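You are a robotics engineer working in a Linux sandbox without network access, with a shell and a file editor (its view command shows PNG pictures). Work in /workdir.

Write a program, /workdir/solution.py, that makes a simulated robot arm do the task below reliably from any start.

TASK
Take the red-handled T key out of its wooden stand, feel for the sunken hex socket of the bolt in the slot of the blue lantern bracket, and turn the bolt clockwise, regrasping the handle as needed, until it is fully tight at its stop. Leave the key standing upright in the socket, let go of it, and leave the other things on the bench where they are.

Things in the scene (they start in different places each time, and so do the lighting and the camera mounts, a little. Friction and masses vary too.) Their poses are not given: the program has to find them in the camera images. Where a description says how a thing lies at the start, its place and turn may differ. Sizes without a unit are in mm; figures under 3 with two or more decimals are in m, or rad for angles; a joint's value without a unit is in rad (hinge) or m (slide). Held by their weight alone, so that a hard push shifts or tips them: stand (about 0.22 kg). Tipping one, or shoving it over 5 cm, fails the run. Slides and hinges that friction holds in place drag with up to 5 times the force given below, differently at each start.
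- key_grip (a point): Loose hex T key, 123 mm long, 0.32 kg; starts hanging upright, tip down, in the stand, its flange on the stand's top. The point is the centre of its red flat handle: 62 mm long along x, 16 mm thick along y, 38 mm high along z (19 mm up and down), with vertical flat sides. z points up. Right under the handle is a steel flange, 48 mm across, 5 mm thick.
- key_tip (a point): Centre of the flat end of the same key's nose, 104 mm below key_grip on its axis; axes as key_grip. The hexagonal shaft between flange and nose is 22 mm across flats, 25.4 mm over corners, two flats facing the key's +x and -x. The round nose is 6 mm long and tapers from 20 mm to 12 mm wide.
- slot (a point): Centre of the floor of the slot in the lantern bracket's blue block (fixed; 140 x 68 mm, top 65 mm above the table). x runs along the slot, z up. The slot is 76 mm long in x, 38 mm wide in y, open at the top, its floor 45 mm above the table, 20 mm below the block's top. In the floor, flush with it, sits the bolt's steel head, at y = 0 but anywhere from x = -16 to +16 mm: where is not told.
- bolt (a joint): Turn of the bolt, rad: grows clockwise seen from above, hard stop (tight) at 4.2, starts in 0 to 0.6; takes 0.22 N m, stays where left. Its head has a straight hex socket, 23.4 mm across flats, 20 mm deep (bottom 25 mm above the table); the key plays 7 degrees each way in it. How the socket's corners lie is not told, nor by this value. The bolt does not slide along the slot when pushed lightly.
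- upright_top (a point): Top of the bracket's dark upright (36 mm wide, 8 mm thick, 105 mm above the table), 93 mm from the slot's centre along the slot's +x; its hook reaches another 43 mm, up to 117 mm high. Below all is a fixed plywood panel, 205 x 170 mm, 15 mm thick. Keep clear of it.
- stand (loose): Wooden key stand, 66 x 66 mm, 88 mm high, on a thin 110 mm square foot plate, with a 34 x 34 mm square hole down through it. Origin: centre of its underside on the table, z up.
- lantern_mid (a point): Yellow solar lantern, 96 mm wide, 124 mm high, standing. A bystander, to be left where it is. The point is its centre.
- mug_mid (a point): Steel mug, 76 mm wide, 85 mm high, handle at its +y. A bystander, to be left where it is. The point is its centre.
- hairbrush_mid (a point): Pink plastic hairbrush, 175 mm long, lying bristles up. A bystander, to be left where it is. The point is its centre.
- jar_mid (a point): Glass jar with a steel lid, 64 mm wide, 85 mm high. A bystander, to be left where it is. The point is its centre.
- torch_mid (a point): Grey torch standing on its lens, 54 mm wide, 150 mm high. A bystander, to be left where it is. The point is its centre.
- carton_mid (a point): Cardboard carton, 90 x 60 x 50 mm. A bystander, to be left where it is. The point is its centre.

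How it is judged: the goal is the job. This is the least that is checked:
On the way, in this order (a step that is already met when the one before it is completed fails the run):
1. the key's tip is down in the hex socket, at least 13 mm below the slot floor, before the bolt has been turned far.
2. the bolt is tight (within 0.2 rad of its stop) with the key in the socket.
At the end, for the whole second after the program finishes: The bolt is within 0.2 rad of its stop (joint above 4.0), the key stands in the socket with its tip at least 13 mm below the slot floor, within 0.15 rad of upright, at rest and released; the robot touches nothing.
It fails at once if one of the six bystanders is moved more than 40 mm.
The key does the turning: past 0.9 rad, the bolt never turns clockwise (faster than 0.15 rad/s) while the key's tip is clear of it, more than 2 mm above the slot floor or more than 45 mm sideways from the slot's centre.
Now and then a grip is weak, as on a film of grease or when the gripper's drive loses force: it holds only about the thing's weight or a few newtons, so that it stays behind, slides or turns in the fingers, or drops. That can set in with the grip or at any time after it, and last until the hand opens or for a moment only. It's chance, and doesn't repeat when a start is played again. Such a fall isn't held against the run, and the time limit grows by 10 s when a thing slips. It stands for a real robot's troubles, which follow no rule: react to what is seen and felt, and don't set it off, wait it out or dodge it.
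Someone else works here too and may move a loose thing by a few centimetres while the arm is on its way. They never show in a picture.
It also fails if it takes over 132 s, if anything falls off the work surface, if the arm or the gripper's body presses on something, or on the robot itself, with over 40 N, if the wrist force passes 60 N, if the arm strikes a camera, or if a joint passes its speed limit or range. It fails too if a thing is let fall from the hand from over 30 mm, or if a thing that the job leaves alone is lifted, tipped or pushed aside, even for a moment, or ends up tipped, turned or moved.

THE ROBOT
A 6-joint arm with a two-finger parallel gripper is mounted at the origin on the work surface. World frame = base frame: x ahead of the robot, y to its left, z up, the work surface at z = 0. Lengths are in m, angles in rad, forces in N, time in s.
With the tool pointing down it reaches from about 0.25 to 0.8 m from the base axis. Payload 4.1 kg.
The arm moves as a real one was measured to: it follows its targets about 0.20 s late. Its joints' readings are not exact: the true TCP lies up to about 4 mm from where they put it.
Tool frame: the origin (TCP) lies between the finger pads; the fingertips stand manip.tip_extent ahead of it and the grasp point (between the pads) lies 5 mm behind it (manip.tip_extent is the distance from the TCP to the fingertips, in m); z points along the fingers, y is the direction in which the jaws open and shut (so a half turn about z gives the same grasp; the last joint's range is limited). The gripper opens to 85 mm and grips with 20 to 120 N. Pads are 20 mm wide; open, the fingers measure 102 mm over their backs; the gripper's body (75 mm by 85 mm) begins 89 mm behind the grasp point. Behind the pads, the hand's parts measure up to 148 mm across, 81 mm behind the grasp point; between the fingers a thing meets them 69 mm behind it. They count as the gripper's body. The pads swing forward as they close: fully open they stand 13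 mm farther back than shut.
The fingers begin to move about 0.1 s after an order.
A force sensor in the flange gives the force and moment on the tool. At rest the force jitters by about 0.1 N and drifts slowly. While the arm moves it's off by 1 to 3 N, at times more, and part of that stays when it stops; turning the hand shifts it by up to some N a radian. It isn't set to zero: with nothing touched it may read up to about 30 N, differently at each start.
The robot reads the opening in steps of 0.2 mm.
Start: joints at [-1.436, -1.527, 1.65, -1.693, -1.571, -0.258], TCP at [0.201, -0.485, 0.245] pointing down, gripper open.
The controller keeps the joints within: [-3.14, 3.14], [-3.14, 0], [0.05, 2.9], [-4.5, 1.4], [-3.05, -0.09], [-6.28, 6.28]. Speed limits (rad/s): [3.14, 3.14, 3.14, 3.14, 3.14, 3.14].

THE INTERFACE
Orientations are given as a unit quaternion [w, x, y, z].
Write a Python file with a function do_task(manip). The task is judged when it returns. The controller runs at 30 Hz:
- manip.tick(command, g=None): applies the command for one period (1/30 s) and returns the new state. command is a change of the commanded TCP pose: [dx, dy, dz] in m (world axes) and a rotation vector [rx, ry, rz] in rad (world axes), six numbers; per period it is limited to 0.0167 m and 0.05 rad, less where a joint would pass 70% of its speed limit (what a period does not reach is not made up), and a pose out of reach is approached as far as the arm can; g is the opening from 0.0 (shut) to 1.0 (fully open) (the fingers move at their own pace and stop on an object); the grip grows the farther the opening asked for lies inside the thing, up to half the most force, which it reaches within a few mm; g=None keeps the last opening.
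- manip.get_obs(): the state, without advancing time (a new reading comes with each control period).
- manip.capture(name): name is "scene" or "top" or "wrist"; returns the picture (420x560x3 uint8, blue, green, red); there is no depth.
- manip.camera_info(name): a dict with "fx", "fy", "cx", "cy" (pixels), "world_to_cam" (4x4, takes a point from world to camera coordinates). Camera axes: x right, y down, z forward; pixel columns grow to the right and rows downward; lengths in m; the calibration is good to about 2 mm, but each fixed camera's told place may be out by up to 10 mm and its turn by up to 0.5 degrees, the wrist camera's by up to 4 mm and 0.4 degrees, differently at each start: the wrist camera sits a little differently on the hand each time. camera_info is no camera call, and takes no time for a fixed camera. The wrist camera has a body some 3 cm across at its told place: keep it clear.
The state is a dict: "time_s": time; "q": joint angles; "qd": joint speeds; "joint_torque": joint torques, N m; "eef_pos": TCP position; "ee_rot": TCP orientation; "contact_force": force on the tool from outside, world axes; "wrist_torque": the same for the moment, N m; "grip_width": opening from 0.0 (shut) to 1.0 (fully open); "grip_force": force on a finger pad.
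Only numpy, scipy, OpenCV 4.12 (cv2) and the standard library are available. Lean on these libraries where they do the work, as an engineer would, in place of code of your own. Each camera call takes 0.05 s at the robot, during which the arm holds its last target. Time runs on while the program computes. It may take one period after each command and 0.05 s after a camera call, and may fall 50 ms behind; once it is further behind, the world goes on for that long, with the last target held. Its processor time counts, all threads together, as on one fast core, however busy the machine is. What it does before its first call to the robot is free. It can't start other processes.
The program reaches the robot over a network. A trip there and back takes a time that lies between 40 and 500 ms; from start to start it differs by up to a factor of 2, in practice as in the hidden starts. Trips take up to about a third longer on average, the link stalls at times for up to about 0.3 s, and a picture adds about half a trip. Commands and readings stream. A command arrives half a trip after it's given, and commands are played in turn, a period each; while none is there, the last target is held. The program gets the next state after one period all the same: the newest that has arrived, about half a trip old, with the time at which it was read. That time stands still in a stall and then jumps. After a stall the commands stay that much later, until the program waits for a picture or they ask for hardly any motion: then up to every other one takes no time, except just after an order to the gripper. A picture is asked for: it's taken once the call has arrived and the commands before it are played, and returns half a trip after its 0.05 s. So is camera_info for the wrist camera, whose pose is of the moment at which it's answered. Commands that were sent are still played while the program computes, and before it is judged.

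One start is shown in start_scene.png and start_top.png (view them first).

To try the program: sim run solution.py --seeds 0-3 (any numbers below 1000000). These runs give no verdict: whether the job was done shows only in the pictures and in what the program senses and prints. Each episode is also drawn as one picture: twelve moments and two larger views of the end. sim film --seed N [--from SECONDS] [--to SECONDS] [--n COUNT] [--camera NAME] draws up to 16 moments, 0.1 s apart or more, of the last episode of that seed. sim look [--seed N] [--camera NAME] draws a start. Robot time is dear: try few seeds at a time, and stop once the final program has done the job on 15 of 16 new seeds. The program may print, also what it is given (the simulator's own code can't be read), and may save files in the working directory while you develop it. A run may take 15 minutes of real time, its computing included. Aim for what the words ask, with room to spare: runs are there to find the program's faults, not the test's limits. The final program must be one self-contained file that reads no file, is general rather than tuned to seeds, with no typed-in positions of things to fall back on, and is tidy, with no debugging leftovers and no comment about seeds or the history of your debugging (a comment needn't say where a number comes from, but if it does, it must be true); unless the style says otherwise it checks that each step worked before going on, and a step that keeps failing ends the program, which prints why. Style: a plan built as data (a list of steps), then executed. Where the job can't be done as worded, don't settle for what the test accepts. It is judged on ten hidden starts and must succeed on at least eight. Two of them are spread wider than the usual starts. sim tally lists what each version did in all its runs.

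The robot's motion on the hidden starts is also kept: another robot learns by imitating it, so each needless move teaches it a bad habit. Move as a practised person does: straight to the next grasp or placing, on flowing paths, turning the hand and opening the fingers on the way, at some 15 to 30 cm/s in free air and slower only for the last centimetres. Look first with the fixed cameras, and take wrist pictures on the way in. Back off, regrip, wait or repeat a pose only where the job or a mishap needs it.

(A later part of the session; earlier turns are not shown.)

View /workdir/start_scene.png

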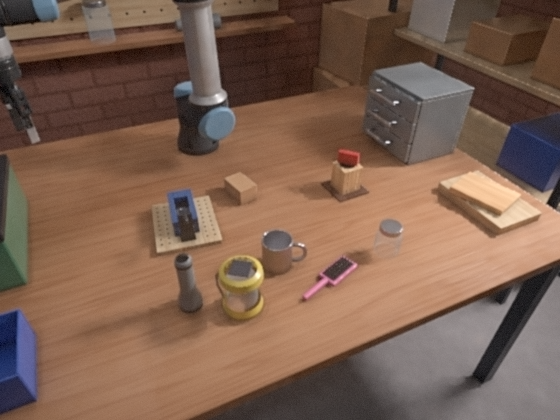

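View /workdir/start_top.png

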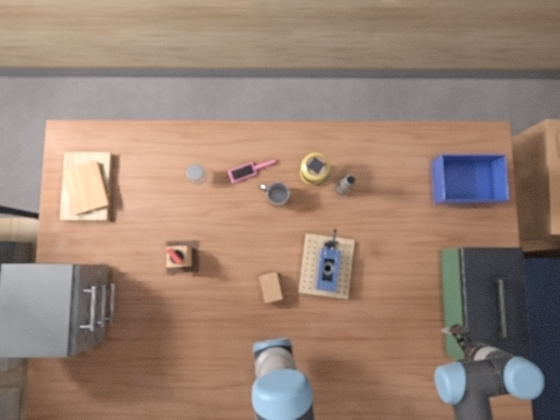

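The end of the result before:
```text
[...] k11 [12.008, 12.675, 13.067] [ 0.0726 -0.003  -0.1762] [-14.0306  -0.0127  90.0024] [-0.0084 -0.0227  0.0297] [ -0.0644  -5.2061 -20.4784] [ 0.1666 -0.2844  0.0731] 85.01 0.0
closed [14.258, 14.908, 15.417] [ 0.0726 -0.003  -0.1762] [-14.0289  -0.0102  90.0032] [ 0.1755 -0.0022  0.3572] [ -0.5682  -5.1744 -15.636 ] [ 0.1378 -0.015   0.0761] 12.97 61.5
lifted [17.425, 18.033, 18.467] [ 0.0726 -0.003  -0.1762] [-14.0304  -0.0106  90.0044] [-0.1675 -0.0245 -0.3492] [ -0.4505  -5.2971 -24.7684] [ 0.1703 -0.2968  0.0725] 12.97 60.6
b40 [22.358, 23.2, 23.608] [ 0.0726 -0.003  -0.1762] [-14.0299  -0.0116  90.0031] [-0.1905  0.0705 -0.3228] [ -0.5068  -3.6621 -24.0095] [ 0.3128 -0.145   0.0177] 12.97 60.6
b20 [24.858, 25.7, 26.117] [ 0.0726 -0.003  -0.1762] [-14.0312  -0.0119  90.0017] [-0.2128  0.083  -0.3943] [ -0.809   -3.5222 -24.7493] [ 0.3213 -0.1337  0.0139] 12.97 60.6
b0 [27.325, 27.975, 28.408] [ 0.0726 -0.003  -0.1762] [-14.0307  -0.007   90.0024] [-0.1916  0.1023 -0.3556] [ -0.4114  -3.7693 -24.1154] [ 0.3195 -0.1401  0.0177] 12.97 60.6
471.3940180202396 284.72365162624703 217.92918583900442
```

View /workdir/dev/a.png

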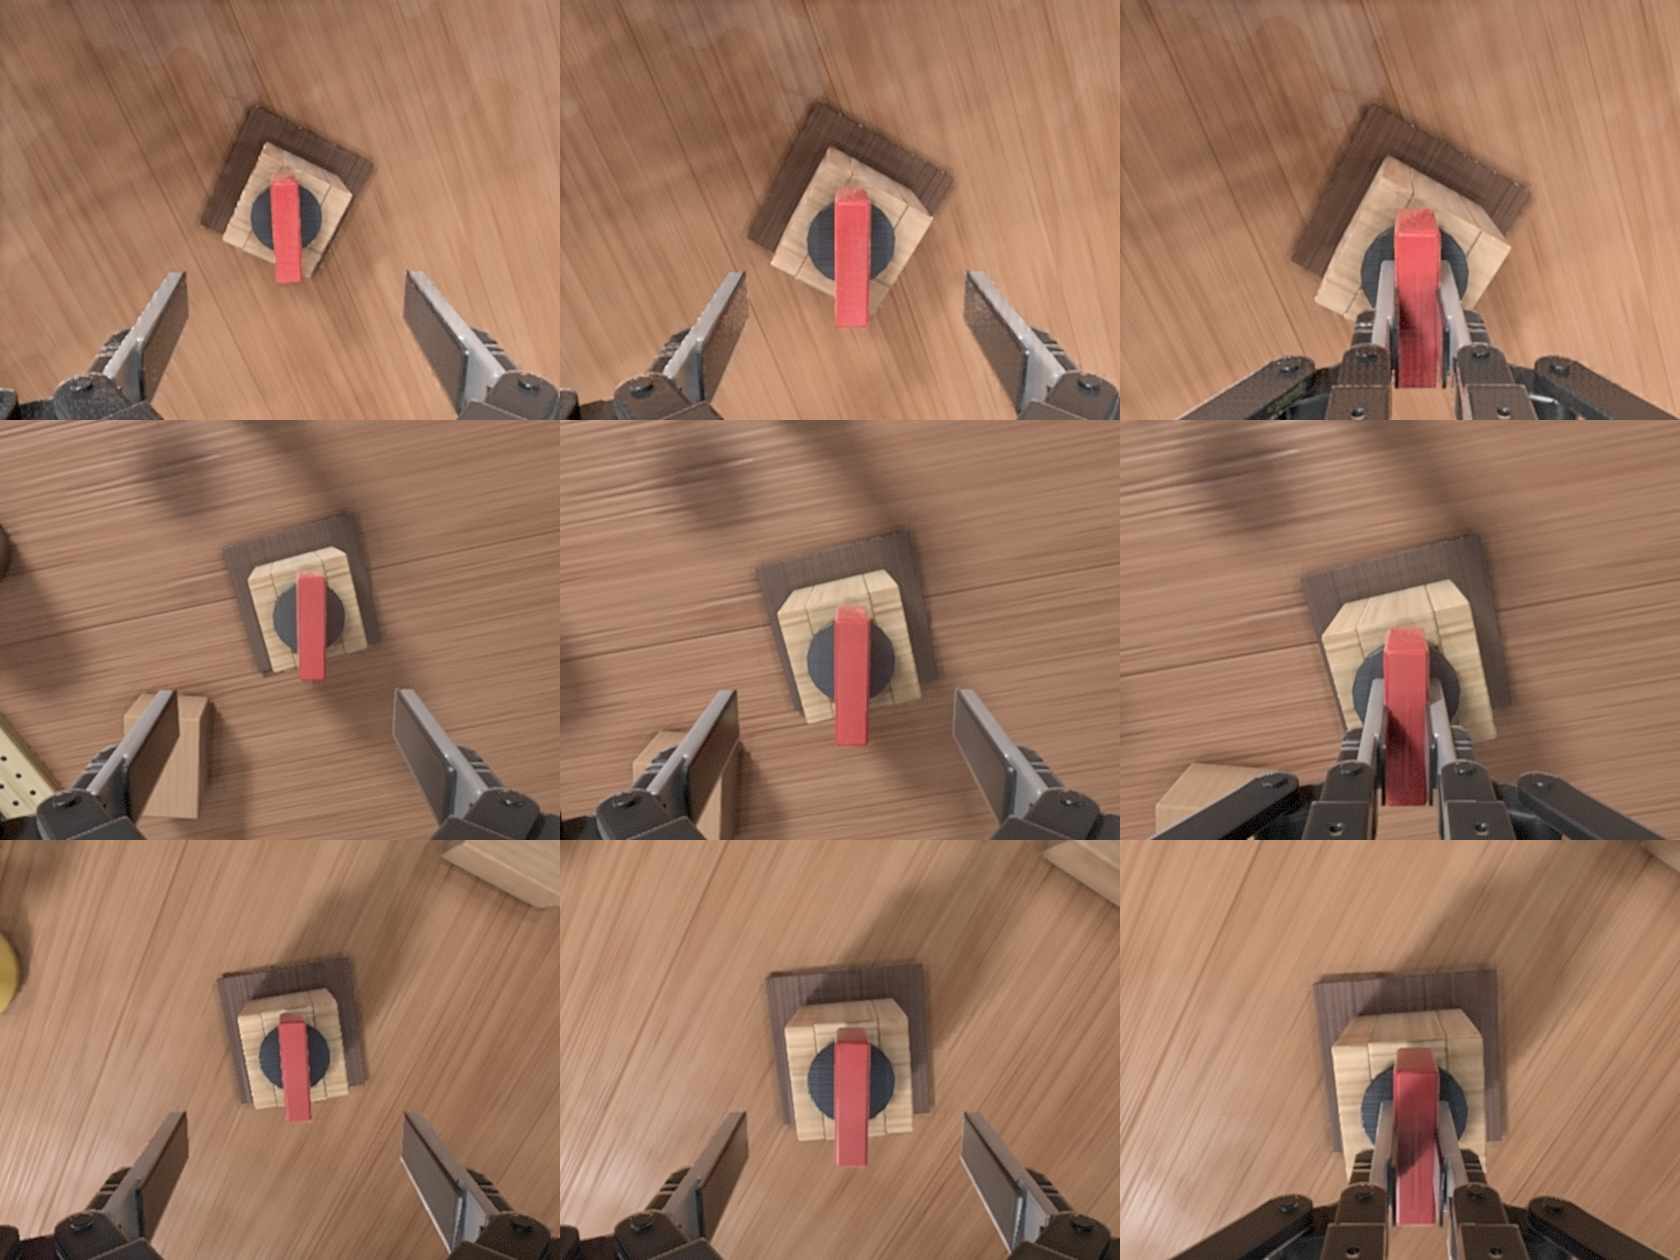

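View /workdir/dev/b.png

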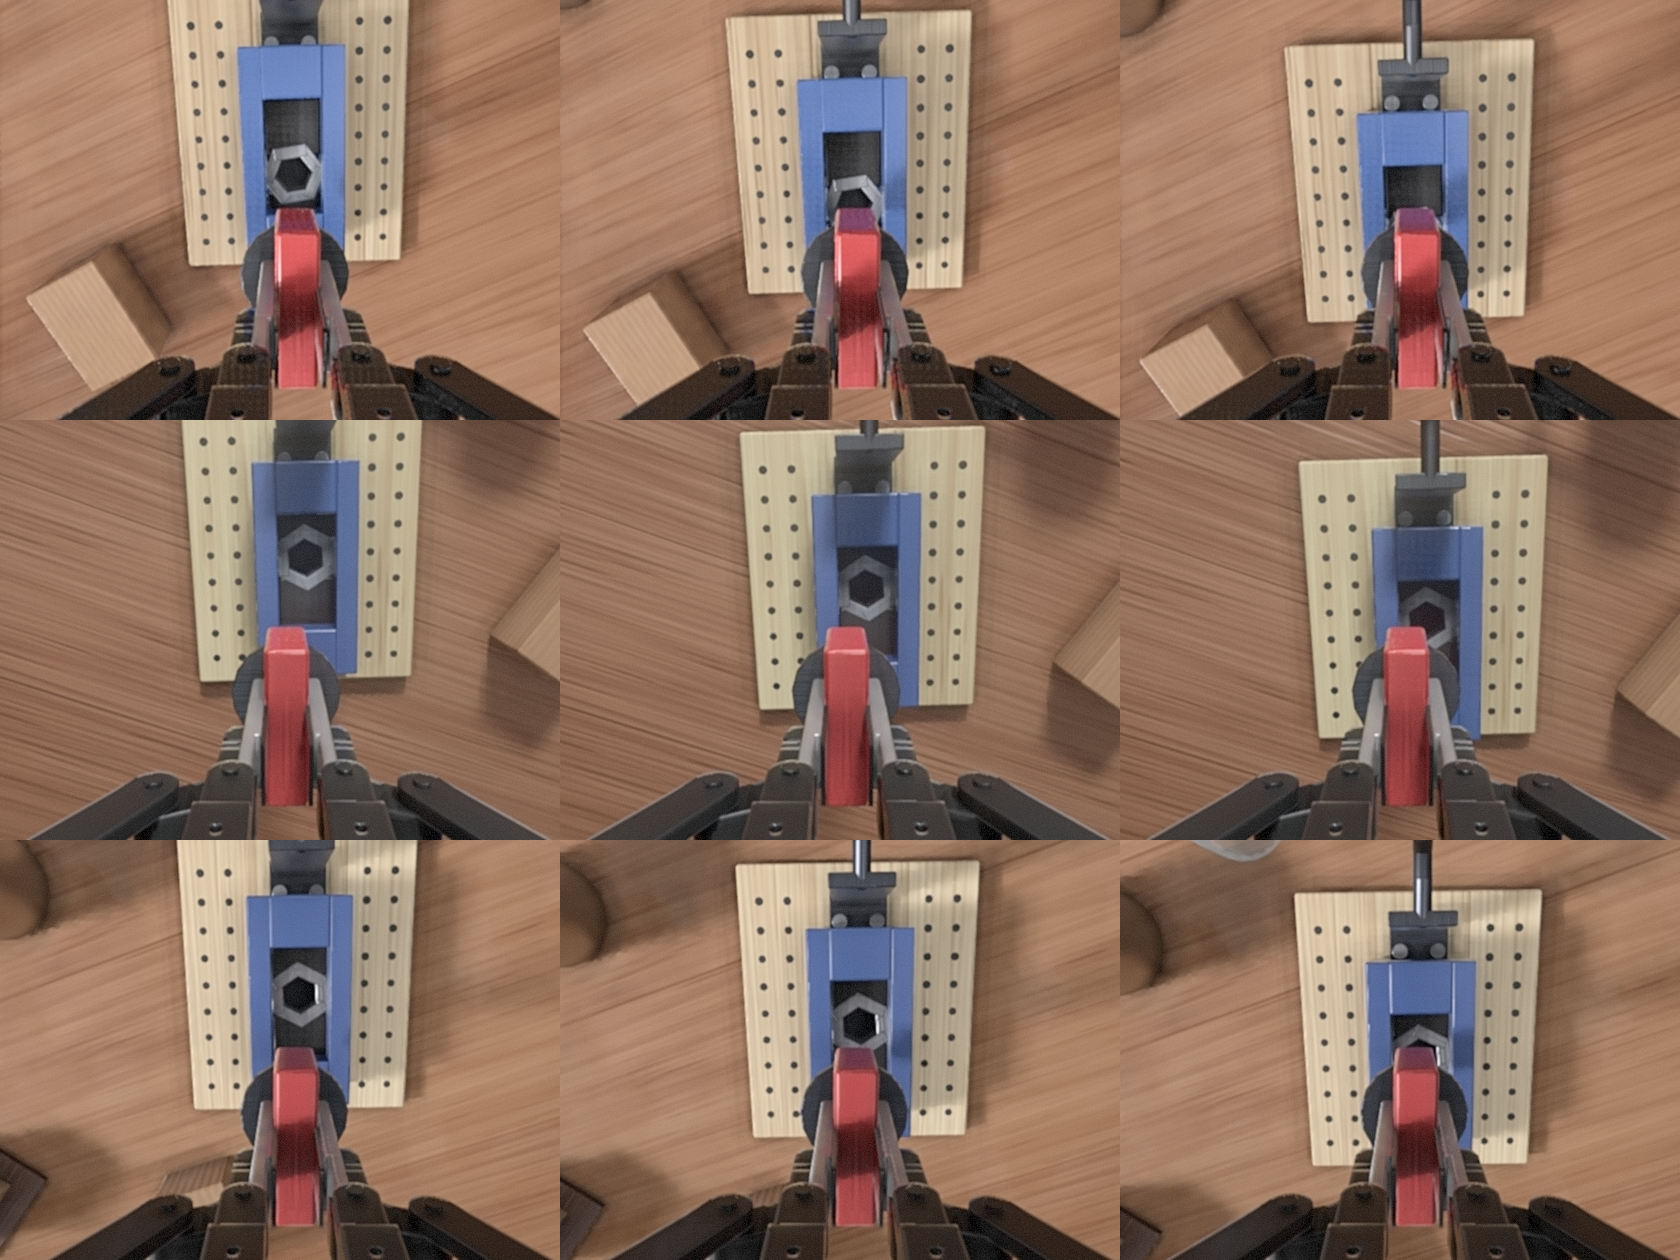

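```bash
cd /workdir; cat > dev/v2.py <<'E'
import pickle,numpy as np,cv2
rows=[]
for f in ['341','249','173']:
    log,pics=pickle.load(open('dev/p1_%s.pkl'%f,'rb'))
    P={p['tag']:p['im'] for p in pics}
    z=lambda im,x,y,w,h,s:cv2.resize(im[y:y+h,x:x+w],None,fx=s,fy=s,interpolation=cv2.INTER_CUBIC)
    rows.append(np.hstack([z(P['b40'],255,110,90,100,5),z(P['b40'],230,195,125,200,2.5),z(P['k22'],100,260,100,125,4),z(P['k22'],235,160,110,125,4)]))
cv2.imwrite('dev/a.png',np.vstack(rows))
E
python3 dev/v2.py
```

View /workdir/dev/a.png

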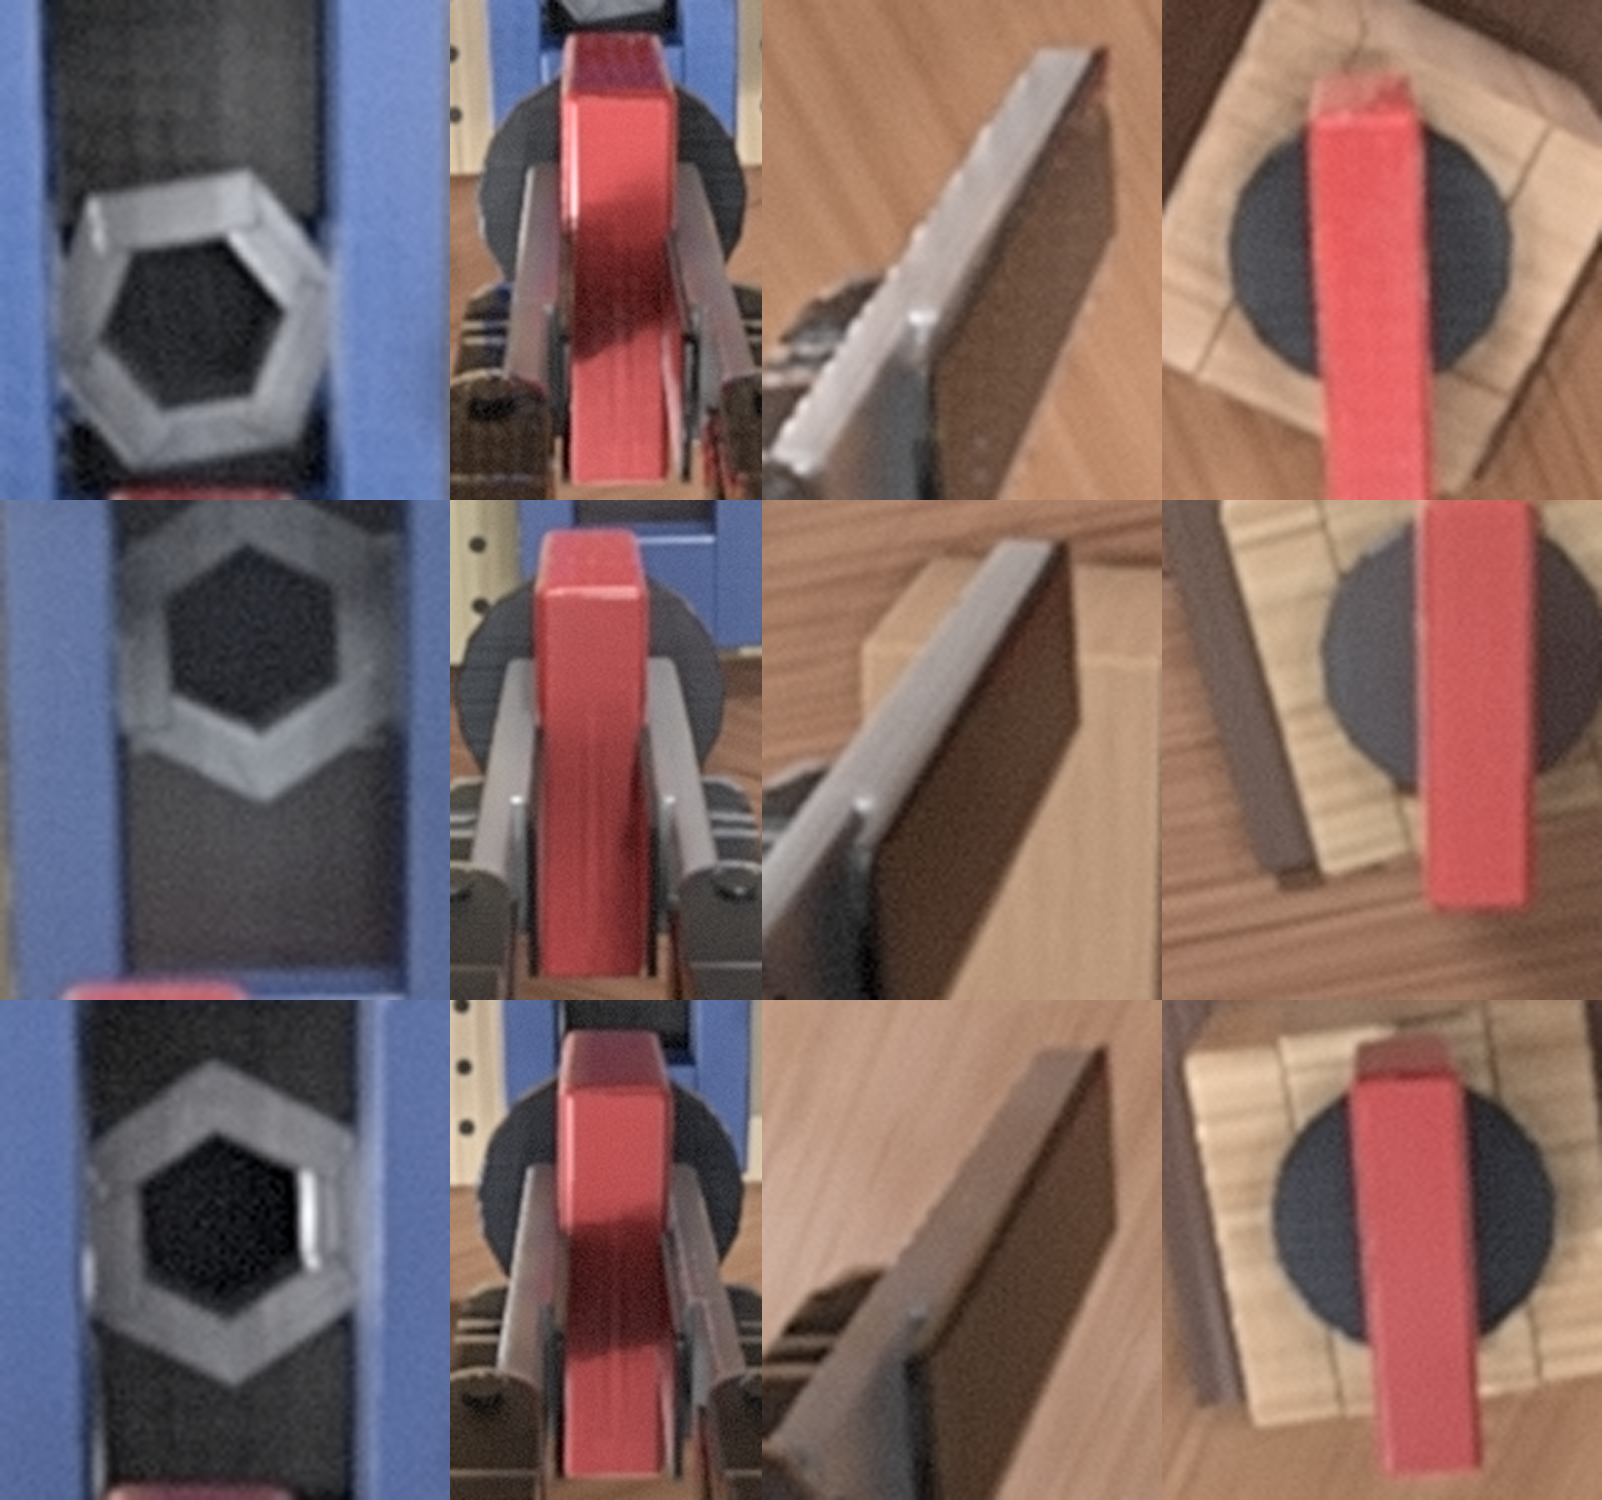

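```bash
cd /workdir; python3 -c "import matplotlib; print(matplotlib.__version__)"; cat > dev/v3.py <<'E'
import pickle,numpy as np
np.set_printoptions(precision=3,suppress=True,linewidth=200)
log,pics=pickle.load(open('dev/p1_341.pkl','rb'))
P={p['tag']:p['i'] for p in pics}
for i in list(range(P['k16'],P['closed']+60,2)):
    c,g,o=log[i];print(i,round(o['time_s'],3),round(c[2]*1e3,2),round(o['eef_pos'][2]*1e3,2),g,round(o['grip_width']*85,1),round(o['grip_force'],1),o['contact_force'],o['wrist_torque'])
E
python3 dev/v3.py
```

```text
168 8.492 159.98 160.02 None 85.0 0.0 [ -0.115   1.229 -24.275] [-0.091 -0.163  0.008]
170 8.558 159.59 159.99 None 85.0 0.0 [ -0.134   1.469 -23.905] [-0.083 -0.178 -0.008]
172 8.625 158.3 160.03 None 85.0 0.0 [ -0.242   1.183 -24.135] [-0.097 -0.173 -0.009]
174 8.658 155.84 160.05 None 85.0 0.0 [ -0.45    1.313 -24.354] [-0.094 -0.177 -0.002]
176 8.7 152.17 160.04 None 85.0 0.0 [ -0.178   1.381 -24.185] [-0.088 -0.172 -0.011]
178 8.783 147.44 160.02 None 85.0 0.0 [ -0.25    1.462 -24.226] [-0.091 -0.176 -0.004]
180 8.883 141.93 159.89 None 85.0 0.0 [ -0.473   1.281 -24.227] [-0.084 -0.17  -0.002]
182 8.942 136.0 159.63 None 85.0 0.0 [ -0.535   0.979 -23.965] [-0.086 -0.157 -0.008]
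184 9.017 130.07 158.65 None 85.0 0.0 [ -0.986   0.832 -23.529] [-0.105 -0.144 -0.014]
186 9.083 124.56 156.8 None 85.0 0.0 [ -1.768   0.378 -23.412] [-0.108 -0.132 -0.003]
188 9.15 119.83 153.99 None 85.0 0.0 [ -0.577   0.945 -23.476] [-0.091 -0.155 -0.004]
190 9.233 116.16 149.12 None 85.0 0.0 [ -1.293   0.925 -23.901] [-0.103 -0.137 -0.   ]
192 9.3 113.7 144.33 None 85.0 0.0 [ -0.826   0.506 -24.079] [-0.101 -0.175 -0.006]
194 9.367 112.41 138.97 None 85.0 0.0 [ -0.426   1.032 -24.271] [-0.092 -0.162 -0.002]
196 9.425 112.02 134.14 None 85.0 0.0 [ -1.216   0.844 -23.369] [-0.114 -0.137  0.007]
198 9.45 112.0 132.09 None 85.0 0.0 [ -0.944   0.87  -23.686] [-0.096 -0.145  0.004]
200 9.567 112.0 123.36 None 85.0 0.0 [ -0.843   0.577 -23.966] [-0.101 -0.14  -0.008]
202 9.625 112.0 119.86 None 85.0 0.0 [ -0.011   0.905 -23.71 ] [-0.103 -0.15   0.004]
204 9.692 112.0 116.76 None 85.0 0.0 [ -0.559   0.502 -24.304] [-0.123 -0.15   0.007]
206 9.733 112.0 115.43 None 85.0 0.0 [ -0.796   0.561 -24.459] [-0.118 -0.166  0.002]
208 9.8 112.0 113.82 None 85.0 0.0 [ -0.83    0.764 -24.14 ] [-0.11  -0.15   0.002]
210 9.9 112.0 112.69 None 85.0 0.0 [ -1.065   0.844 -23.849] [-0.102 -0.156  0.003]
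212 9.967 112.0 112.39 None 85.0 0.0 [ -1.285   0.318 -23.925] [-0.113 -0.153  0.   ]
214 9.992 112.0 112.31 None 85.0 0.0 [ -1.03    0.542 -23.558] [-0.116 -0.141  0.002]
216 10.742 112.0 112.02 0.0 85.0 0.0 [ -0.851   0.366 -23.485] [-0.114 -0.15  -0.005]
218 10.8 112.0 112.05 0.0 85.0 0.0 [ -0.918   0.616 -23.691] [-0.118 -0.155 -0.001]
220 10.875 112.0 112.01 0.0 85.0 0.0 [ -0.759   0.575 -23.462] [-0.116 -0.145  0.005]
222 10.908 112.0 112.0 0.0 85.0 0.0 [ -0.555   0.573 -23.473] [-0.108 -0.146 -0.004]
224 10.975 112.0 112.01 0.0 85.0 0.0 [ -0.873   0.171 -23.45 ] [-0.111 -0.149  0.003]
226 11.058 112.0 112.0 0.0 81.4 0.0 [ -0.694   0.199 -23.762] [-0.101 -0.163  0.005]
228 11.125 112.0 111.99 0.0 71.7 0.0 [ -0.796   0.456 -23.798] [-0.099 -0.153 -0.004]
230 11.2 112.0 112.02 0.0 60.5 0.0 [ -0.725   0.535 -23.616] [-0.104 -0.155 -0.003]
232 11.25 112.0 112.03 0.0 53.0 0.0 [ -0.865   0.412 -23.771] [-0.118 -0.156 -0.003]
234 11.333 112.0 112.02 0.0 40.6 0.0 [ -0.974   0.534 -23.64 ] [-0.11  -0.147  0.004]
236 11.392 112.0 112.03 0.0 31.9 0.0 [ -0.934   0.423 -23.376] [-0.1   -0.149  0.   ]
238 11.475 112.0 112.01 0.0 19.4 0.0 [ -0.889   0.523 -23.748] [-0.109 -0.143 -0.014]
240 11.533 112.0 112.28 0.0 13.1 60.8 [ -0.941   1.036 -22.876] [-0.055 -0.262  0.004]
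242 11.592 112.0 112.28 0.0 13.1 61.2 [ -1.159   0.812 -19.664] [-0.139 -0.028  0.001]
244 11.658 112.0 112.28 0.0 13.1 61.2 [ -1.125   0.666 -19.829] [-0.126 -0.03   0.002]
246 11.7 112.0 112.28 0.0 13.1 61.2 [ -1.161   0.694 -20.354] [-0.127 -0.029  0.006]
248 11.8 112.0 112.31 0.0 13.1 61.2 [ -0.863   0.844 -19.858] [-0.133 -0.018  0.006]
250 11.875 112.0 112.31 0.0 13.1 61.2 [ -1.198   0.627 -20.076] [-0.126 -0.036  0.004]
252 12.608 112.02 112.31 None 13.1 61.2 [ -1.106   0.613 -19.966] [-0.121 -0.033  0.007]
254 12.675 112.42 112.3 None 13.1 61.2 [ -1.106   0.765 -20.104] [-0.13  -0.031  0.006]
256 12.725 113.82 112.3 None 13.1 61.2 [ -1.208   1.041 -19.954] [-0.127 -0.038  0.012]
258 12.775 116.65 112.32 None 13.1 61.2 [ -1.346   0.746 -20.09 ] [-0.119 -0.034  0.004]
260 12.892 121.15 112.33 None 13.1 61.2 [ -1.18    0.703 -19.988] [-0.131 -0.045  0.011]
262 12.942 127.44 112.29 None 13.1 61.2 [ -1.098   0.799 -20.147] [-0.123 -0.04   0.004]
264 12.992 135.49 112.32 None 13.1 61.2 [ -0.661   0.896 -20.664] [-0.073 -0.145  0.016]
266 13.058 145.16 112.38 None 13.1 60.7 [ -0.182   1.122 -25.459] [-0.027 -0.297 -0.002]
268 13.142 156.21 112.93 None 13.1 60.5 [ -0.608   0.554 -27.838] [-0.105 -0.139  0.004]
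270 13.208 168.33 114.67 None 13.1 60.5 [ -0.652   0.522 -28.22 ] [-0.106 -0.158 -0.002]
272 13.292 181.15 118.74 None 13.1 60.5 [ -0.961   0.458 -29.155] [-0.12  -0.16   0.003]
274 13.358 194.29 123.72 None 13.1 60.5 [ -0.663   0.815 -28.793] [-0.102 -0.152 -0.008]
276 13.375 207.32 125.24 None 13.1 60.5 [ -0.814   1.546 -29.164] [-0.088 -0.154 -0.005]
278 13.442 219.84 132.24 None 13.1 60.5 [ -1.784   1.862 -28.415] [-0.089 -0.136 -0.011]
280 13.558 231.47 148.18 None 13.1 60.5 [ -1.267   0.643 -28.86 ] [-0.123 -0.157 -0.003]
282 13.6 241.86 154.86 None 13.1 60.5 [ -1.026   0.919 -29.239] [-0.108 -0.17  -0.01 ]
284 13.658 250.74 164.88 None 13.1 60.5 [ -1.019   0.646 -28.429] [-0.1   -0.148 -0.006]
286 13.75 257.93 181.73 None 13.1 60.5 [ -1.008   1.305 -27.99 ] [-0.099 -0.184 -0.008]
288 13.817 263.32 194.33 None 13.1 60.5 [ -1.612  -0.133 -28.445] [-0.098 -0.152  0.005]
290 13.883 266.96 206.85 None 13.1 60.5 [ -1.713   0.431 -28.391] [-0.088 -0.156 -0.002]
292 13.933 269.03 215.9 None 13.1 60.5 [ -1.902   0.281 -27.786] [-0.113 -0.151  0.006]
294 14.025 269.87 231.33 None 13.1 60.5 [ -1.772   0.451 -27.849] [-0.112 -0.161 -0.001]
296 14.075 270.0 238.77 None 13.1 60.5 [ -0.538   1.251 -26.827] [-0.105 -0.167  0.006]
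298 14.142 270.0 247.54 None 13.1 60.5 [ -0.772   1.586 -28.104] [-0.098 -0.157 -0.009]
300 14.217 270.0 255.46 None 13.1 60.5 [ -0.814   0.663 -27.667] [-0.097 -0.154  0.008]
302 14.283 270.0 260.78 None 13.1 60.5 [ -0.915   0.747 -27.641] [-0.107 -0.154 -0.006]
304 14.35 270.0 264.52 None 13.1 60.5 [ -0.652   0.806 -27.728] [-0.106 -0.172 -0.006]
306 14.392 270.0 266.11 None 13.1 60.5 [ -0.856   0.5   -27.718] [-0.116 -0.156  0.005]
308 14.458 270.0 267.77 None 13.1 60.5 [ -0.751   0.343 -28.038] [-0.117 -0.155  0.009]
310 14.525 270.0 268.67 None 13.1 60.5 [ -0.992   0.684 -27.566] [-0.109 -0.161 -0.003]
Traceback (most recent call last):
  File "<string>", line 1, in <module>
    import matplotlib; print(matplotlib.__version__)
    ^^^^^^^^^^^^^^^^^
ModuleNotFoundError: No module named 'matplotlib'
```

```bash
cd /workdir; cat > dev/vis.py <<'E'
import cv2
import numpy as np
from scipy.optimize import least_squares
from scipy.spatial.transform import Rotation

HANDLE_HALF = np.array([0.031, 0.008, 0.019])
HANDLE_ROUNDING = 0.0015
FLANGE_RADIUS, FLANGE_THICKNESS = 0.024, 0.005
KEY_LENGTH = 0.104
GRIP_Z_IN_STAND = 0.112
BLOCK_SIZE, BLOCK_TOP = np.array([0.140, 0.068]), 0.065
SLOT_FLOOR, SOCKET_DEPTH = 0.045, 0.020
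SOCKET_APOTHEM, HEAD_APOTHEM = 0.0117, 0.0187
UPRIGHT_X, UPRIGHT_TOP = 0.093, 0.105
PAD_HALF_WIDTH, PAD_THICKNESS, OPENING, PAD_TIP = 0.011, 0.0065, 0.085, 0.001

def heading(yaw):
    return np.array([np.cos(yaw), np.sin(yaw)])

def wrap(angle, period):
    return (angle + period / 2) % period - period / 2

def place(points, pose):
    c, s = heading(pose[3])
    return points @ np.array([[c, s, 0], [-s, c, 0], [0, 0, 1]]) + pose[:3]

def segment(a, b, count, margin=0.12):
    a, b = np.array(a, float), np.array(b, float)
    points = a + np.linspace(margin, 1 - margin, count)[:, None] * (b - a)
    return np.stack([points, points + 1e-4 * (b - a) / np.linalg.norm(b - a)], axis=1)

class View:
    def __init__(self, image, info, cam_to_world):
        self.image = image.astype(np.float32)
        self.K = np.array([[info["fx"], 0, info["cx"]], [0, info["fy"], info["cy"]], [0, 0, 1]])
        self.R, self.origin = cam_to_world[:3, :3], cam_to_world[:3, 3]

    def project(self, points):
        p = (points - self.origin) @ self.R @ self.K.T
        return p[..., :2] / p[..., 2:]

    def on_plane(self, pixels, z):
        rays = np.c_[pixels, np.ones(len(pixels))] @ np.linalg.inv(self.K).T @ self.R.T
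        return (self.origin + rays * (z - self.origin[2]) / rays[:, 2:])[:, :2]

    def sample(self, pixels):
        return cv2.remap(self.image, pixels.astype(np.float32), None, cv2.INTER_CUBIC, borderMode=cv2.BORDER_REPLICATE)

    def edge_strength(self, edges, reach):
        ends = self.project(edges)
        tangent = ends[:, 1] - ends[:, 0]
        tangent /= np.linalg.norm(tangent, axis=1, keepdims=True)
        normal = tangent[:, ::-1] * [1, -1]
        steps = np.arange(-reach - 1, reach + 1.01, 0.25)
        across = ends[:, :1] + steps[:, None] * normal[:, None]
        profile = sum(self.sample(across + k * tangent[:, None]) for k in (-1, 0, 1)) / 3
        strength = np.linalg.norm(profile[:, 8:] - profile[:, :-8], axis=2)
        return ends[:, 0], normal, steps[4:-4], strength

    def fit(self, edges, pose, sigma, reaches):
        prior = pose = np.array(pose, float)
        for reach in reaches:
            start, normal, steps, strength = self.edge_strength(place(edges, pose), reach)
            best = np.argmax(strength * (1 - 0.3 * (steps / reach) ** 2 * (reach > 2)), axis=1)
            found = start + steps[best, None] * normal
            weight = np.minimum(strength[np.arange(len(best)), best] / 30, 1)
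            def miss(p):
                return np.sum((self.project(place(edges[:, 0], p)) - found) * normal, axis=1)
            def residuals(p):
                r = miss(p)
                return np.r_[weight * r / (1 + (r / (0.25 * reach)) ** 2) ** 0.35, 0.5 * (p - prior) / sigma]
            pose = least_squares(residuals, pose, x_scale=[1e-3, 1e-3, 1e-3, 0.02], method="lm", xtol=1e-5, ftol=1e-4).x
        self.dbg=(self.project(place(edges[:, 0], pose)),found,miss(pose),weight)
        return pose, np.mean((np.abs(miss(pose)) < 1.0) & (weight > 0.3))

def redness(image):
    b, g, r = cv2.split(image)
    return (r - g - np.abs(g - b)) / (r + 10)

def blueness(image):
    b, _, r = cv2.split(image)
    return (b - r) / (b + 10)

def footprint(view, mask, z):
    points = view.on_plane(np.argwhere(mask)[:, ::-1], z)
    spread, axes = np.linalg.eigh(np.cov(points.T))
    return points.mean(axis=0), wrap(np.arctan2(axes[1, 1], axes[0, 1]), np.pi), np.sqrt(12 * np.abs(spread[::-1]))

def spot_handle(view, grip_z):
    red = redness(view.image)
    blur = 0.008 * view.K[0, 0] / (view.origin[2] - grip_z)
    smooth = cv2.blur(red, (int(2.5*blur)|1,)*2)
    peak = np.unravel_index(smooth.argmax(), smooth.shape)
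    _, labels = cv2.connectedComponents((cv2.blur(red,(3,3)) > max(0.7 * smooth[peak], 0.2)).astype(np.uint8))
    if labels[peak] == 0: return None
    centre, yaw, size = footprint(view, labels == labels[peak], grip_z + 0.015)
    return np.r_[centre, grip_z, yaw], size, smooth[peak]

def key_edges(view, pose, held):
    eye = place(view.origin - pose[:3], [0, 0, 0, -pose[3]])
    core = HANDLE_HALF - HANDLE_ROUNDING
    edges = []
    for along in range(3):
        i, j = (along + 1) % 3, (along + 2) % 3
        for si in (-1, 1):
            for sj in (-1, 1):
                if (si * eye[i] > HANDLE_HALF[i]) == (sj * eye[j] > HANDLE_HALF[j]):
                    continue
                axis, mid = np.eye(3)[along], np.zeros(3)
                mid[[i, j]] = si * core[i], sj * core[j]
                if along == 0 and mid[2] < 0:
                    continue
                out = np.cross(axis, eye - mid)
                mid += HANDLE_ROUNDING * np.sign(out @ mid) * out / np.linalg.norm(out)
                edges.append(segment(mid - core * axis, mid + core * axis, (20, 8, 4)[along], 0.05))
    arc = np.radians(np.linspace(40, 110 if held else 140, 24))
    for angle in np.r_[arc, -arc]:
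        out = heading(angle)
        z = -HANDLE_HALF[2] - FLANGE_THICKNESS * (out @ eye[:2] > FLANGE_RADIUS)
        point = np.r_[FLANGE_RADIUS * out, z]
        edges.append([[point, point + 1e-4 * np.array([-out[1], out[0], 0])]])
    return np.concatenate(edges)

def fit_key(view, guess, held):
    pose, _ = view.fit(key_edges(view, guess, held), guess, [0.01, 0.01, 0.004, 0.2], (9, 5))
    return view.fit(key_edges(view, pose, held), pose, [0.01, 0.01, 0.004, 0.2], (3, 2))

def hexagon(apothem, z):
    radius = apothem / np.cos(np.pi / 6)
    corners = [np.r_[radius * heading(np.pi / 6 + k * np.pi / 3), z] for k in range(7)]
    return [segment(a, b, 8, 0.18) for a, b in zip(corners, corners[1:])]

def spot_socket(view, near, reach):
    step = 0.001
    half = int((reach + HEAD_APOTHEM) / step)
    y, x = np.mgrid[-half:half + 1, -half:half + 1] * step
    patch = view.sample(view.project(np.dstack([x + near[0], y + near[1], np.full_like(x, SLOT_FLOOR)])))
    patch = np.log(np.maximum(patch[..., 2], 0) + 20)
    y, x = np.mgrid[-19:20, -19:20] * step
    best = (-1, None)
    for yaw in np.arange(6) * np.pi / 18:
        size = np.max([np.abs(x * np.cos(a) + y * np.sin(a)) for a in yaw + np.arange(3) * np.pi / 3], axis=0)
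        ring = (size > SOCKET_APOTHEM-0.0005).astype(np.float32)
        used = (np.hypot(x,y) < 0.0175).astype(np.float32)
        score = np.nan_to_num(cv2.matchTemplate(patch, ring, cv2.TM_CCOEFF_NORMED, mask=used), posinf=0)
        _, top, _, at = cv2.minMaxLoc(score)
        if top > best[0]:
            best = top, np.r_[near + (np.array(at) + 19 - half) * step, SLOT_FLOOR, yaw]
    return best

def socket_edges(view, pose):
    eye = place(view.origin - pose[:3], [0, 0, 0, -pose[3]])
    edges = []
    for rim, bottom in zip(hexagon(SOCKET_APOTHEM, 0), hexagon(SOCKET_APOTHEM, -SOCKET_DEPTH)):
        out = rim[:, 0, :2].mean(axis=0) / SOCKET_APOTHEM
        edges.append(rim if out @ eye[:2] > SOCKET_APOTHEM else bottom)
    return np.concatenate(edges+hexagon(HEAD_APOTHEM,0))

def pad_edges():
    edges = []
    for side in (-1, 1):
        y, w = side * OPENING / 2, PAD_HALF_WIDTH
        edges += [segment((w, y, PAD_TIP), (-w, y, PAD_TIP), 12),
                  segment((-w, y, PAD_TIP), (-w, y, PAD_TIP - 0.03), 12),
                  segment((w, y+side*PAD_THICKNESS, PAD_TIP), (w, y+side*PAD_THICKNESS, PAD_TIP - 0.03), 12),
                  segment((w, y, PAD_TIP), (w, y + side * PAD_THICKNESS, PAD_TIP), 5, 0.2)]
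    return np.concatenate(edges)

def fit_pads(view):
    edges = pad_edges()
    _, normal, steps, strength = view.edge_strength(edges, 26)
    strength = np.sqrt(strength)
    shifts = np.mgrid[-14:15, -14:15, -2:3].reshape(3, -1).T * [0.0005, 0.0005, 0.002]
    moved = view.project(edges[:, 0] + shifts[:, None]) - view.project(edges[:, 0])
    index = np.clip(np.rint((np.sum(moved * normal, axis=2) - steps[0]) * 4).astype(int), 0, len(steps) - 1)
    shift = shifts[strength[np.arange(len(edges)), index].sum(axis=1).argmax()]
    return view.fit(edges, np.r_[shift, 0], [0.01, 0.01, 0.004, 0.005], (3, 2))
E
cat > dev/v4.py <<'E'
import pickle,sys,time;sys.path.insert(0,'dev')
from vis import *
np.set_printoptions(precision=2,suppress=True,linewidth=200)
def TT(o):
    T=np.eye(4);T[:3,:3]=Rotation.from_quat(o['ee_rot'],scalar_first=True).as_matrix();T[:3,3]=o['eef_pos'];return T
def draw(v,size=500):
    m,f,r,w=v.dbg;lo=m.min(0)-12;hi=m.max(0)+12;c=(lo+hi)/2;s=size/(hi-lo).max()
    A=np.array([[s,0,size/2-s*c[0]],[0,s,size/2-s*c[1]]]);im=cv2.warpAffine(np.clip(v.image,0,255).astype(np.uint8),A,(size,size),flags=cv2.INTER_CUBIC)
    for a,b in zip(m,f):
        cv2.circle(im,tuple(np.rint(A@np.r_[a,1]).astype(int)),2,(0,255,0),-1);cv2.circle(im,tuple(np.rint(A@np.r_[b,1]).astype(int)),1,(0,255,255),-1)
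    return im
mm=lambda p:np.r_[p[:3]*1e3,np.degrees(p[3])]
if __name__=='__main__':
  rows=[]
  for f in ['341','249','173']:
    log,pics=pickle.load(open('dev/p1_%s.pkl'%f,'rb'));P={p['tag']:p for p in pics}
    X=np.linalg.inv(TT(P['start']['o2']))@np.linalg.inv(P['start']['info']['world_to_cam']);row=[]
    for t in('start','k22','k16','k11'):
        t0=time.process_time();v=View(P[t]['im'],P[t]['info'],X);p,q=fit_pads(v);print(t,'pads',mm(p),q,time.process_time()-t0)
        if t=='k16':row.append(draw(v));pad=p
    X=X.copy();X[:3,3]-=pad[:3]
    for t in('k22','k16','k11'):
        t0=time.process_time();v=View(P[t]['im'],P[t]['info'],TT(P[t]['o1'])@X);g=spot_handle(v,.112);p,q=fit_key(v,g[0],False);print(t,mm(g[0]),mm(p),q,time.process_time()-t0)
        if t=='k16':row.append(draw(v))
    for t in('closed','lifted','b40','b20','b0'):
        v=View(P[t]['im'],P[t]['info'],TT(P[t]['o1'])@X);c=np.r_[P[t]['o1']['eef_pos'],P[t]['cmd'][3]];p,q=fit_key(v,c,True);print(t,mm(np.r_[place(p[:3]-c[:3],[0,0,0,-c[3]]),p[3]-c[3]]),q)
        if t=='b40':row.append(draw(v))
    for t in('b40','b20'):
        t0=time.process_time();v=View(P[t]['im'],P[t]['info'],TT(P[t]['o1'])@X);s,g=spot_socket(v,P['b0']['cmd'][:2],.04);p,q=v.fit(socket_edges(v,g),g,[.01,.01,.003,.2],(3,2,2));print(t,s,mm(g),mm(p),q,time.process_time()-t0)
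        if t=='b40':row.append(draw(v))
    rows.append(np.hstack(row))
  cv2.imwrite('dev/a.png',np.vstack(rows))
E
OMP_NUM_THREADS=1 python3 dev/v4.py
```

View /workdir/dev/a.png

```text
start pads [ 0.53  1.31 -5.77 -0.54] 0.6219512195121951 0.037831115000000026
k22 pads [-6.82 -1.68  6.62  0.03] 0.5853658536585366 0.031231878000000046
k16 pads [-6.2   4.6   6.5  -0.14] 0.573170731707317 0.03201003699999999
k11 pads [-6.46  4.44  5.77 -0.07] 0.5487804878048781 0.028228998999999977
k22 [405.37 345.87 112.    71.14] [404.48 344.61 112.62  71.15] 0.7857142857142857 0.015023555000000022
k16 [405.57 345.71 112.    71.35] [404.67 344.54 114.48  71.02] 0.7232142857142857 0.017959942999999923
k11 [405.85 345.72 112.    71.31] [405.03 344.72 116.44  70.91] 0.7321428571428571 0.01623440399999998
closed [ 2.71  3.52  4.85 -0.19] 0.7589285714285714
lifted [ 2.88  3.53  5.11 -0.16] 0.7678571428571429
b40 [2.15 3.33 3.32 0.68] 0.625
b20 [2.35 3.4  3.63 0.28] 0.6428571428571429
b0 [2.38 3.28 3.76 0.56] 0.6339285714285714
b40 0.925248920917511 [ 419.78 -145.87   45.     50.  ] [ 421.04 -146.08   55.13   47.57] 0.4791666666666667 0.027550279999999927
b20 0.6490563154220581 [ 420.78 -146.87   45.     40.  ] [ 420.74 -146.41   52.9    45.99] 0.5 0.03334922699999998
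start pads [ 1.15 -2.45 -4.72 -0.56] 0.6707317073170732 0.033155586999999986
k22 pads [-1.96 -2.77 -3.62 -0.35] 0.6097560975609756 0.024984889999999926
k16 pads [-1.93 -2.81 -3.86 -0.47] 0.6463414634146342 0.025733380000000028
k11 pads [-2.01 -2.82 -3.57 -0.45] 0.6341463414634146 0.02406238100000002
k22 [ 550.62 -251.27  112.     -9.27] [ 548.29 -250.89  102.7   -11.8 ] 0.782608695652174 0.014697674999999966
k16 [ 552.02 -252.07  112.     -9.23] [ 547.91 -251.11  104.82   -9.19] 0.7232142857142857 0.01550406400000004
k11 [ 553.55 -252.28  112.     -9.5 ] [ 548.05 -251.14  106.85   -9.46] 0.7410714285714286 0.01542405400000002
closed [-0.89 -0.23 -5.87 -0.36] 0.75
lifted [-1.24 -0.18 -6.51 -0.38] 0.7232142857142857
b40 [-0.9  -0.16 -5.73  0.04] 0.6607142857142857
b20 [-0.44 -0.21 -5.75  0.01] 0.7142857142857143
b0 [-0.13 -0.41 -4.68  0.42] 0.75
b40 0.8801286816596985 [421.03  97.53  45.    50.  ] [420.58  96.99  52.8   53.27] 0.53125 0.027805068999999905
b20 0.863384485244751 [421.03  96.53  45.    50.  ] [421.45  96.91  53.31  52.61] 0.53125 0.02677613000000001
start pads [-3.52  0.98 -3.85  0.19] 0.6829268292682927 0.02944734900000001
k22 pads [-0.11  1.01 -4.05  0.04] 0.6097560975609756 0.023410981000000053
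k16 pads [-0.1   0.96 -4.38  0.  ] 0.6463414634146342 0.027969209000000106
k11 pads [-3.39  0.9  -4.16  0.16] 0.6829268292682927 0.025691729999999913
k22 [495.59 172.86 112.   -60.48] [493.16 176.89 100.36 -61.21] 0.8303571428571429 0.014107615000000129
k16 [495.73 172.3  112.   -60.47] [493.11 176.56 102.26 -61.15] 0.7857142857142857 0.018223153000000103
k11 [496.8  170.25 112.   -60.06] [493.38 176.34 104.19 -60.19] 0.6785714285714286 0.017995653000000056
closed [-3.26 -0.11 -8.48  1.09] 0.7321428571428571
lifted [-3.61 -0.05 -9.03  0.81] 0.7142857142857143
b40 [-4.   -0.11 -7.92  1.23] 0.5803571428571429
b20 [-2.6  -0.49 -5.78  1.07] 0.5714285714285714
b0 [-3.94 -0.14 -7.88  1.26] 0.5803571428571429
b40 0.9006648063659668 [ 559.63 -162.68   45.     20.  ] [ 559.16 -162.74   47.05   15.33] 0.5729166666666666 0.02560264000000001
b20 0.8989992141723633 [ 559.63 -162.68   45.     20.  ] [ 559.12 -162.93   43.39   16.56] 0.5833333333333334 0.025483729999999927
```

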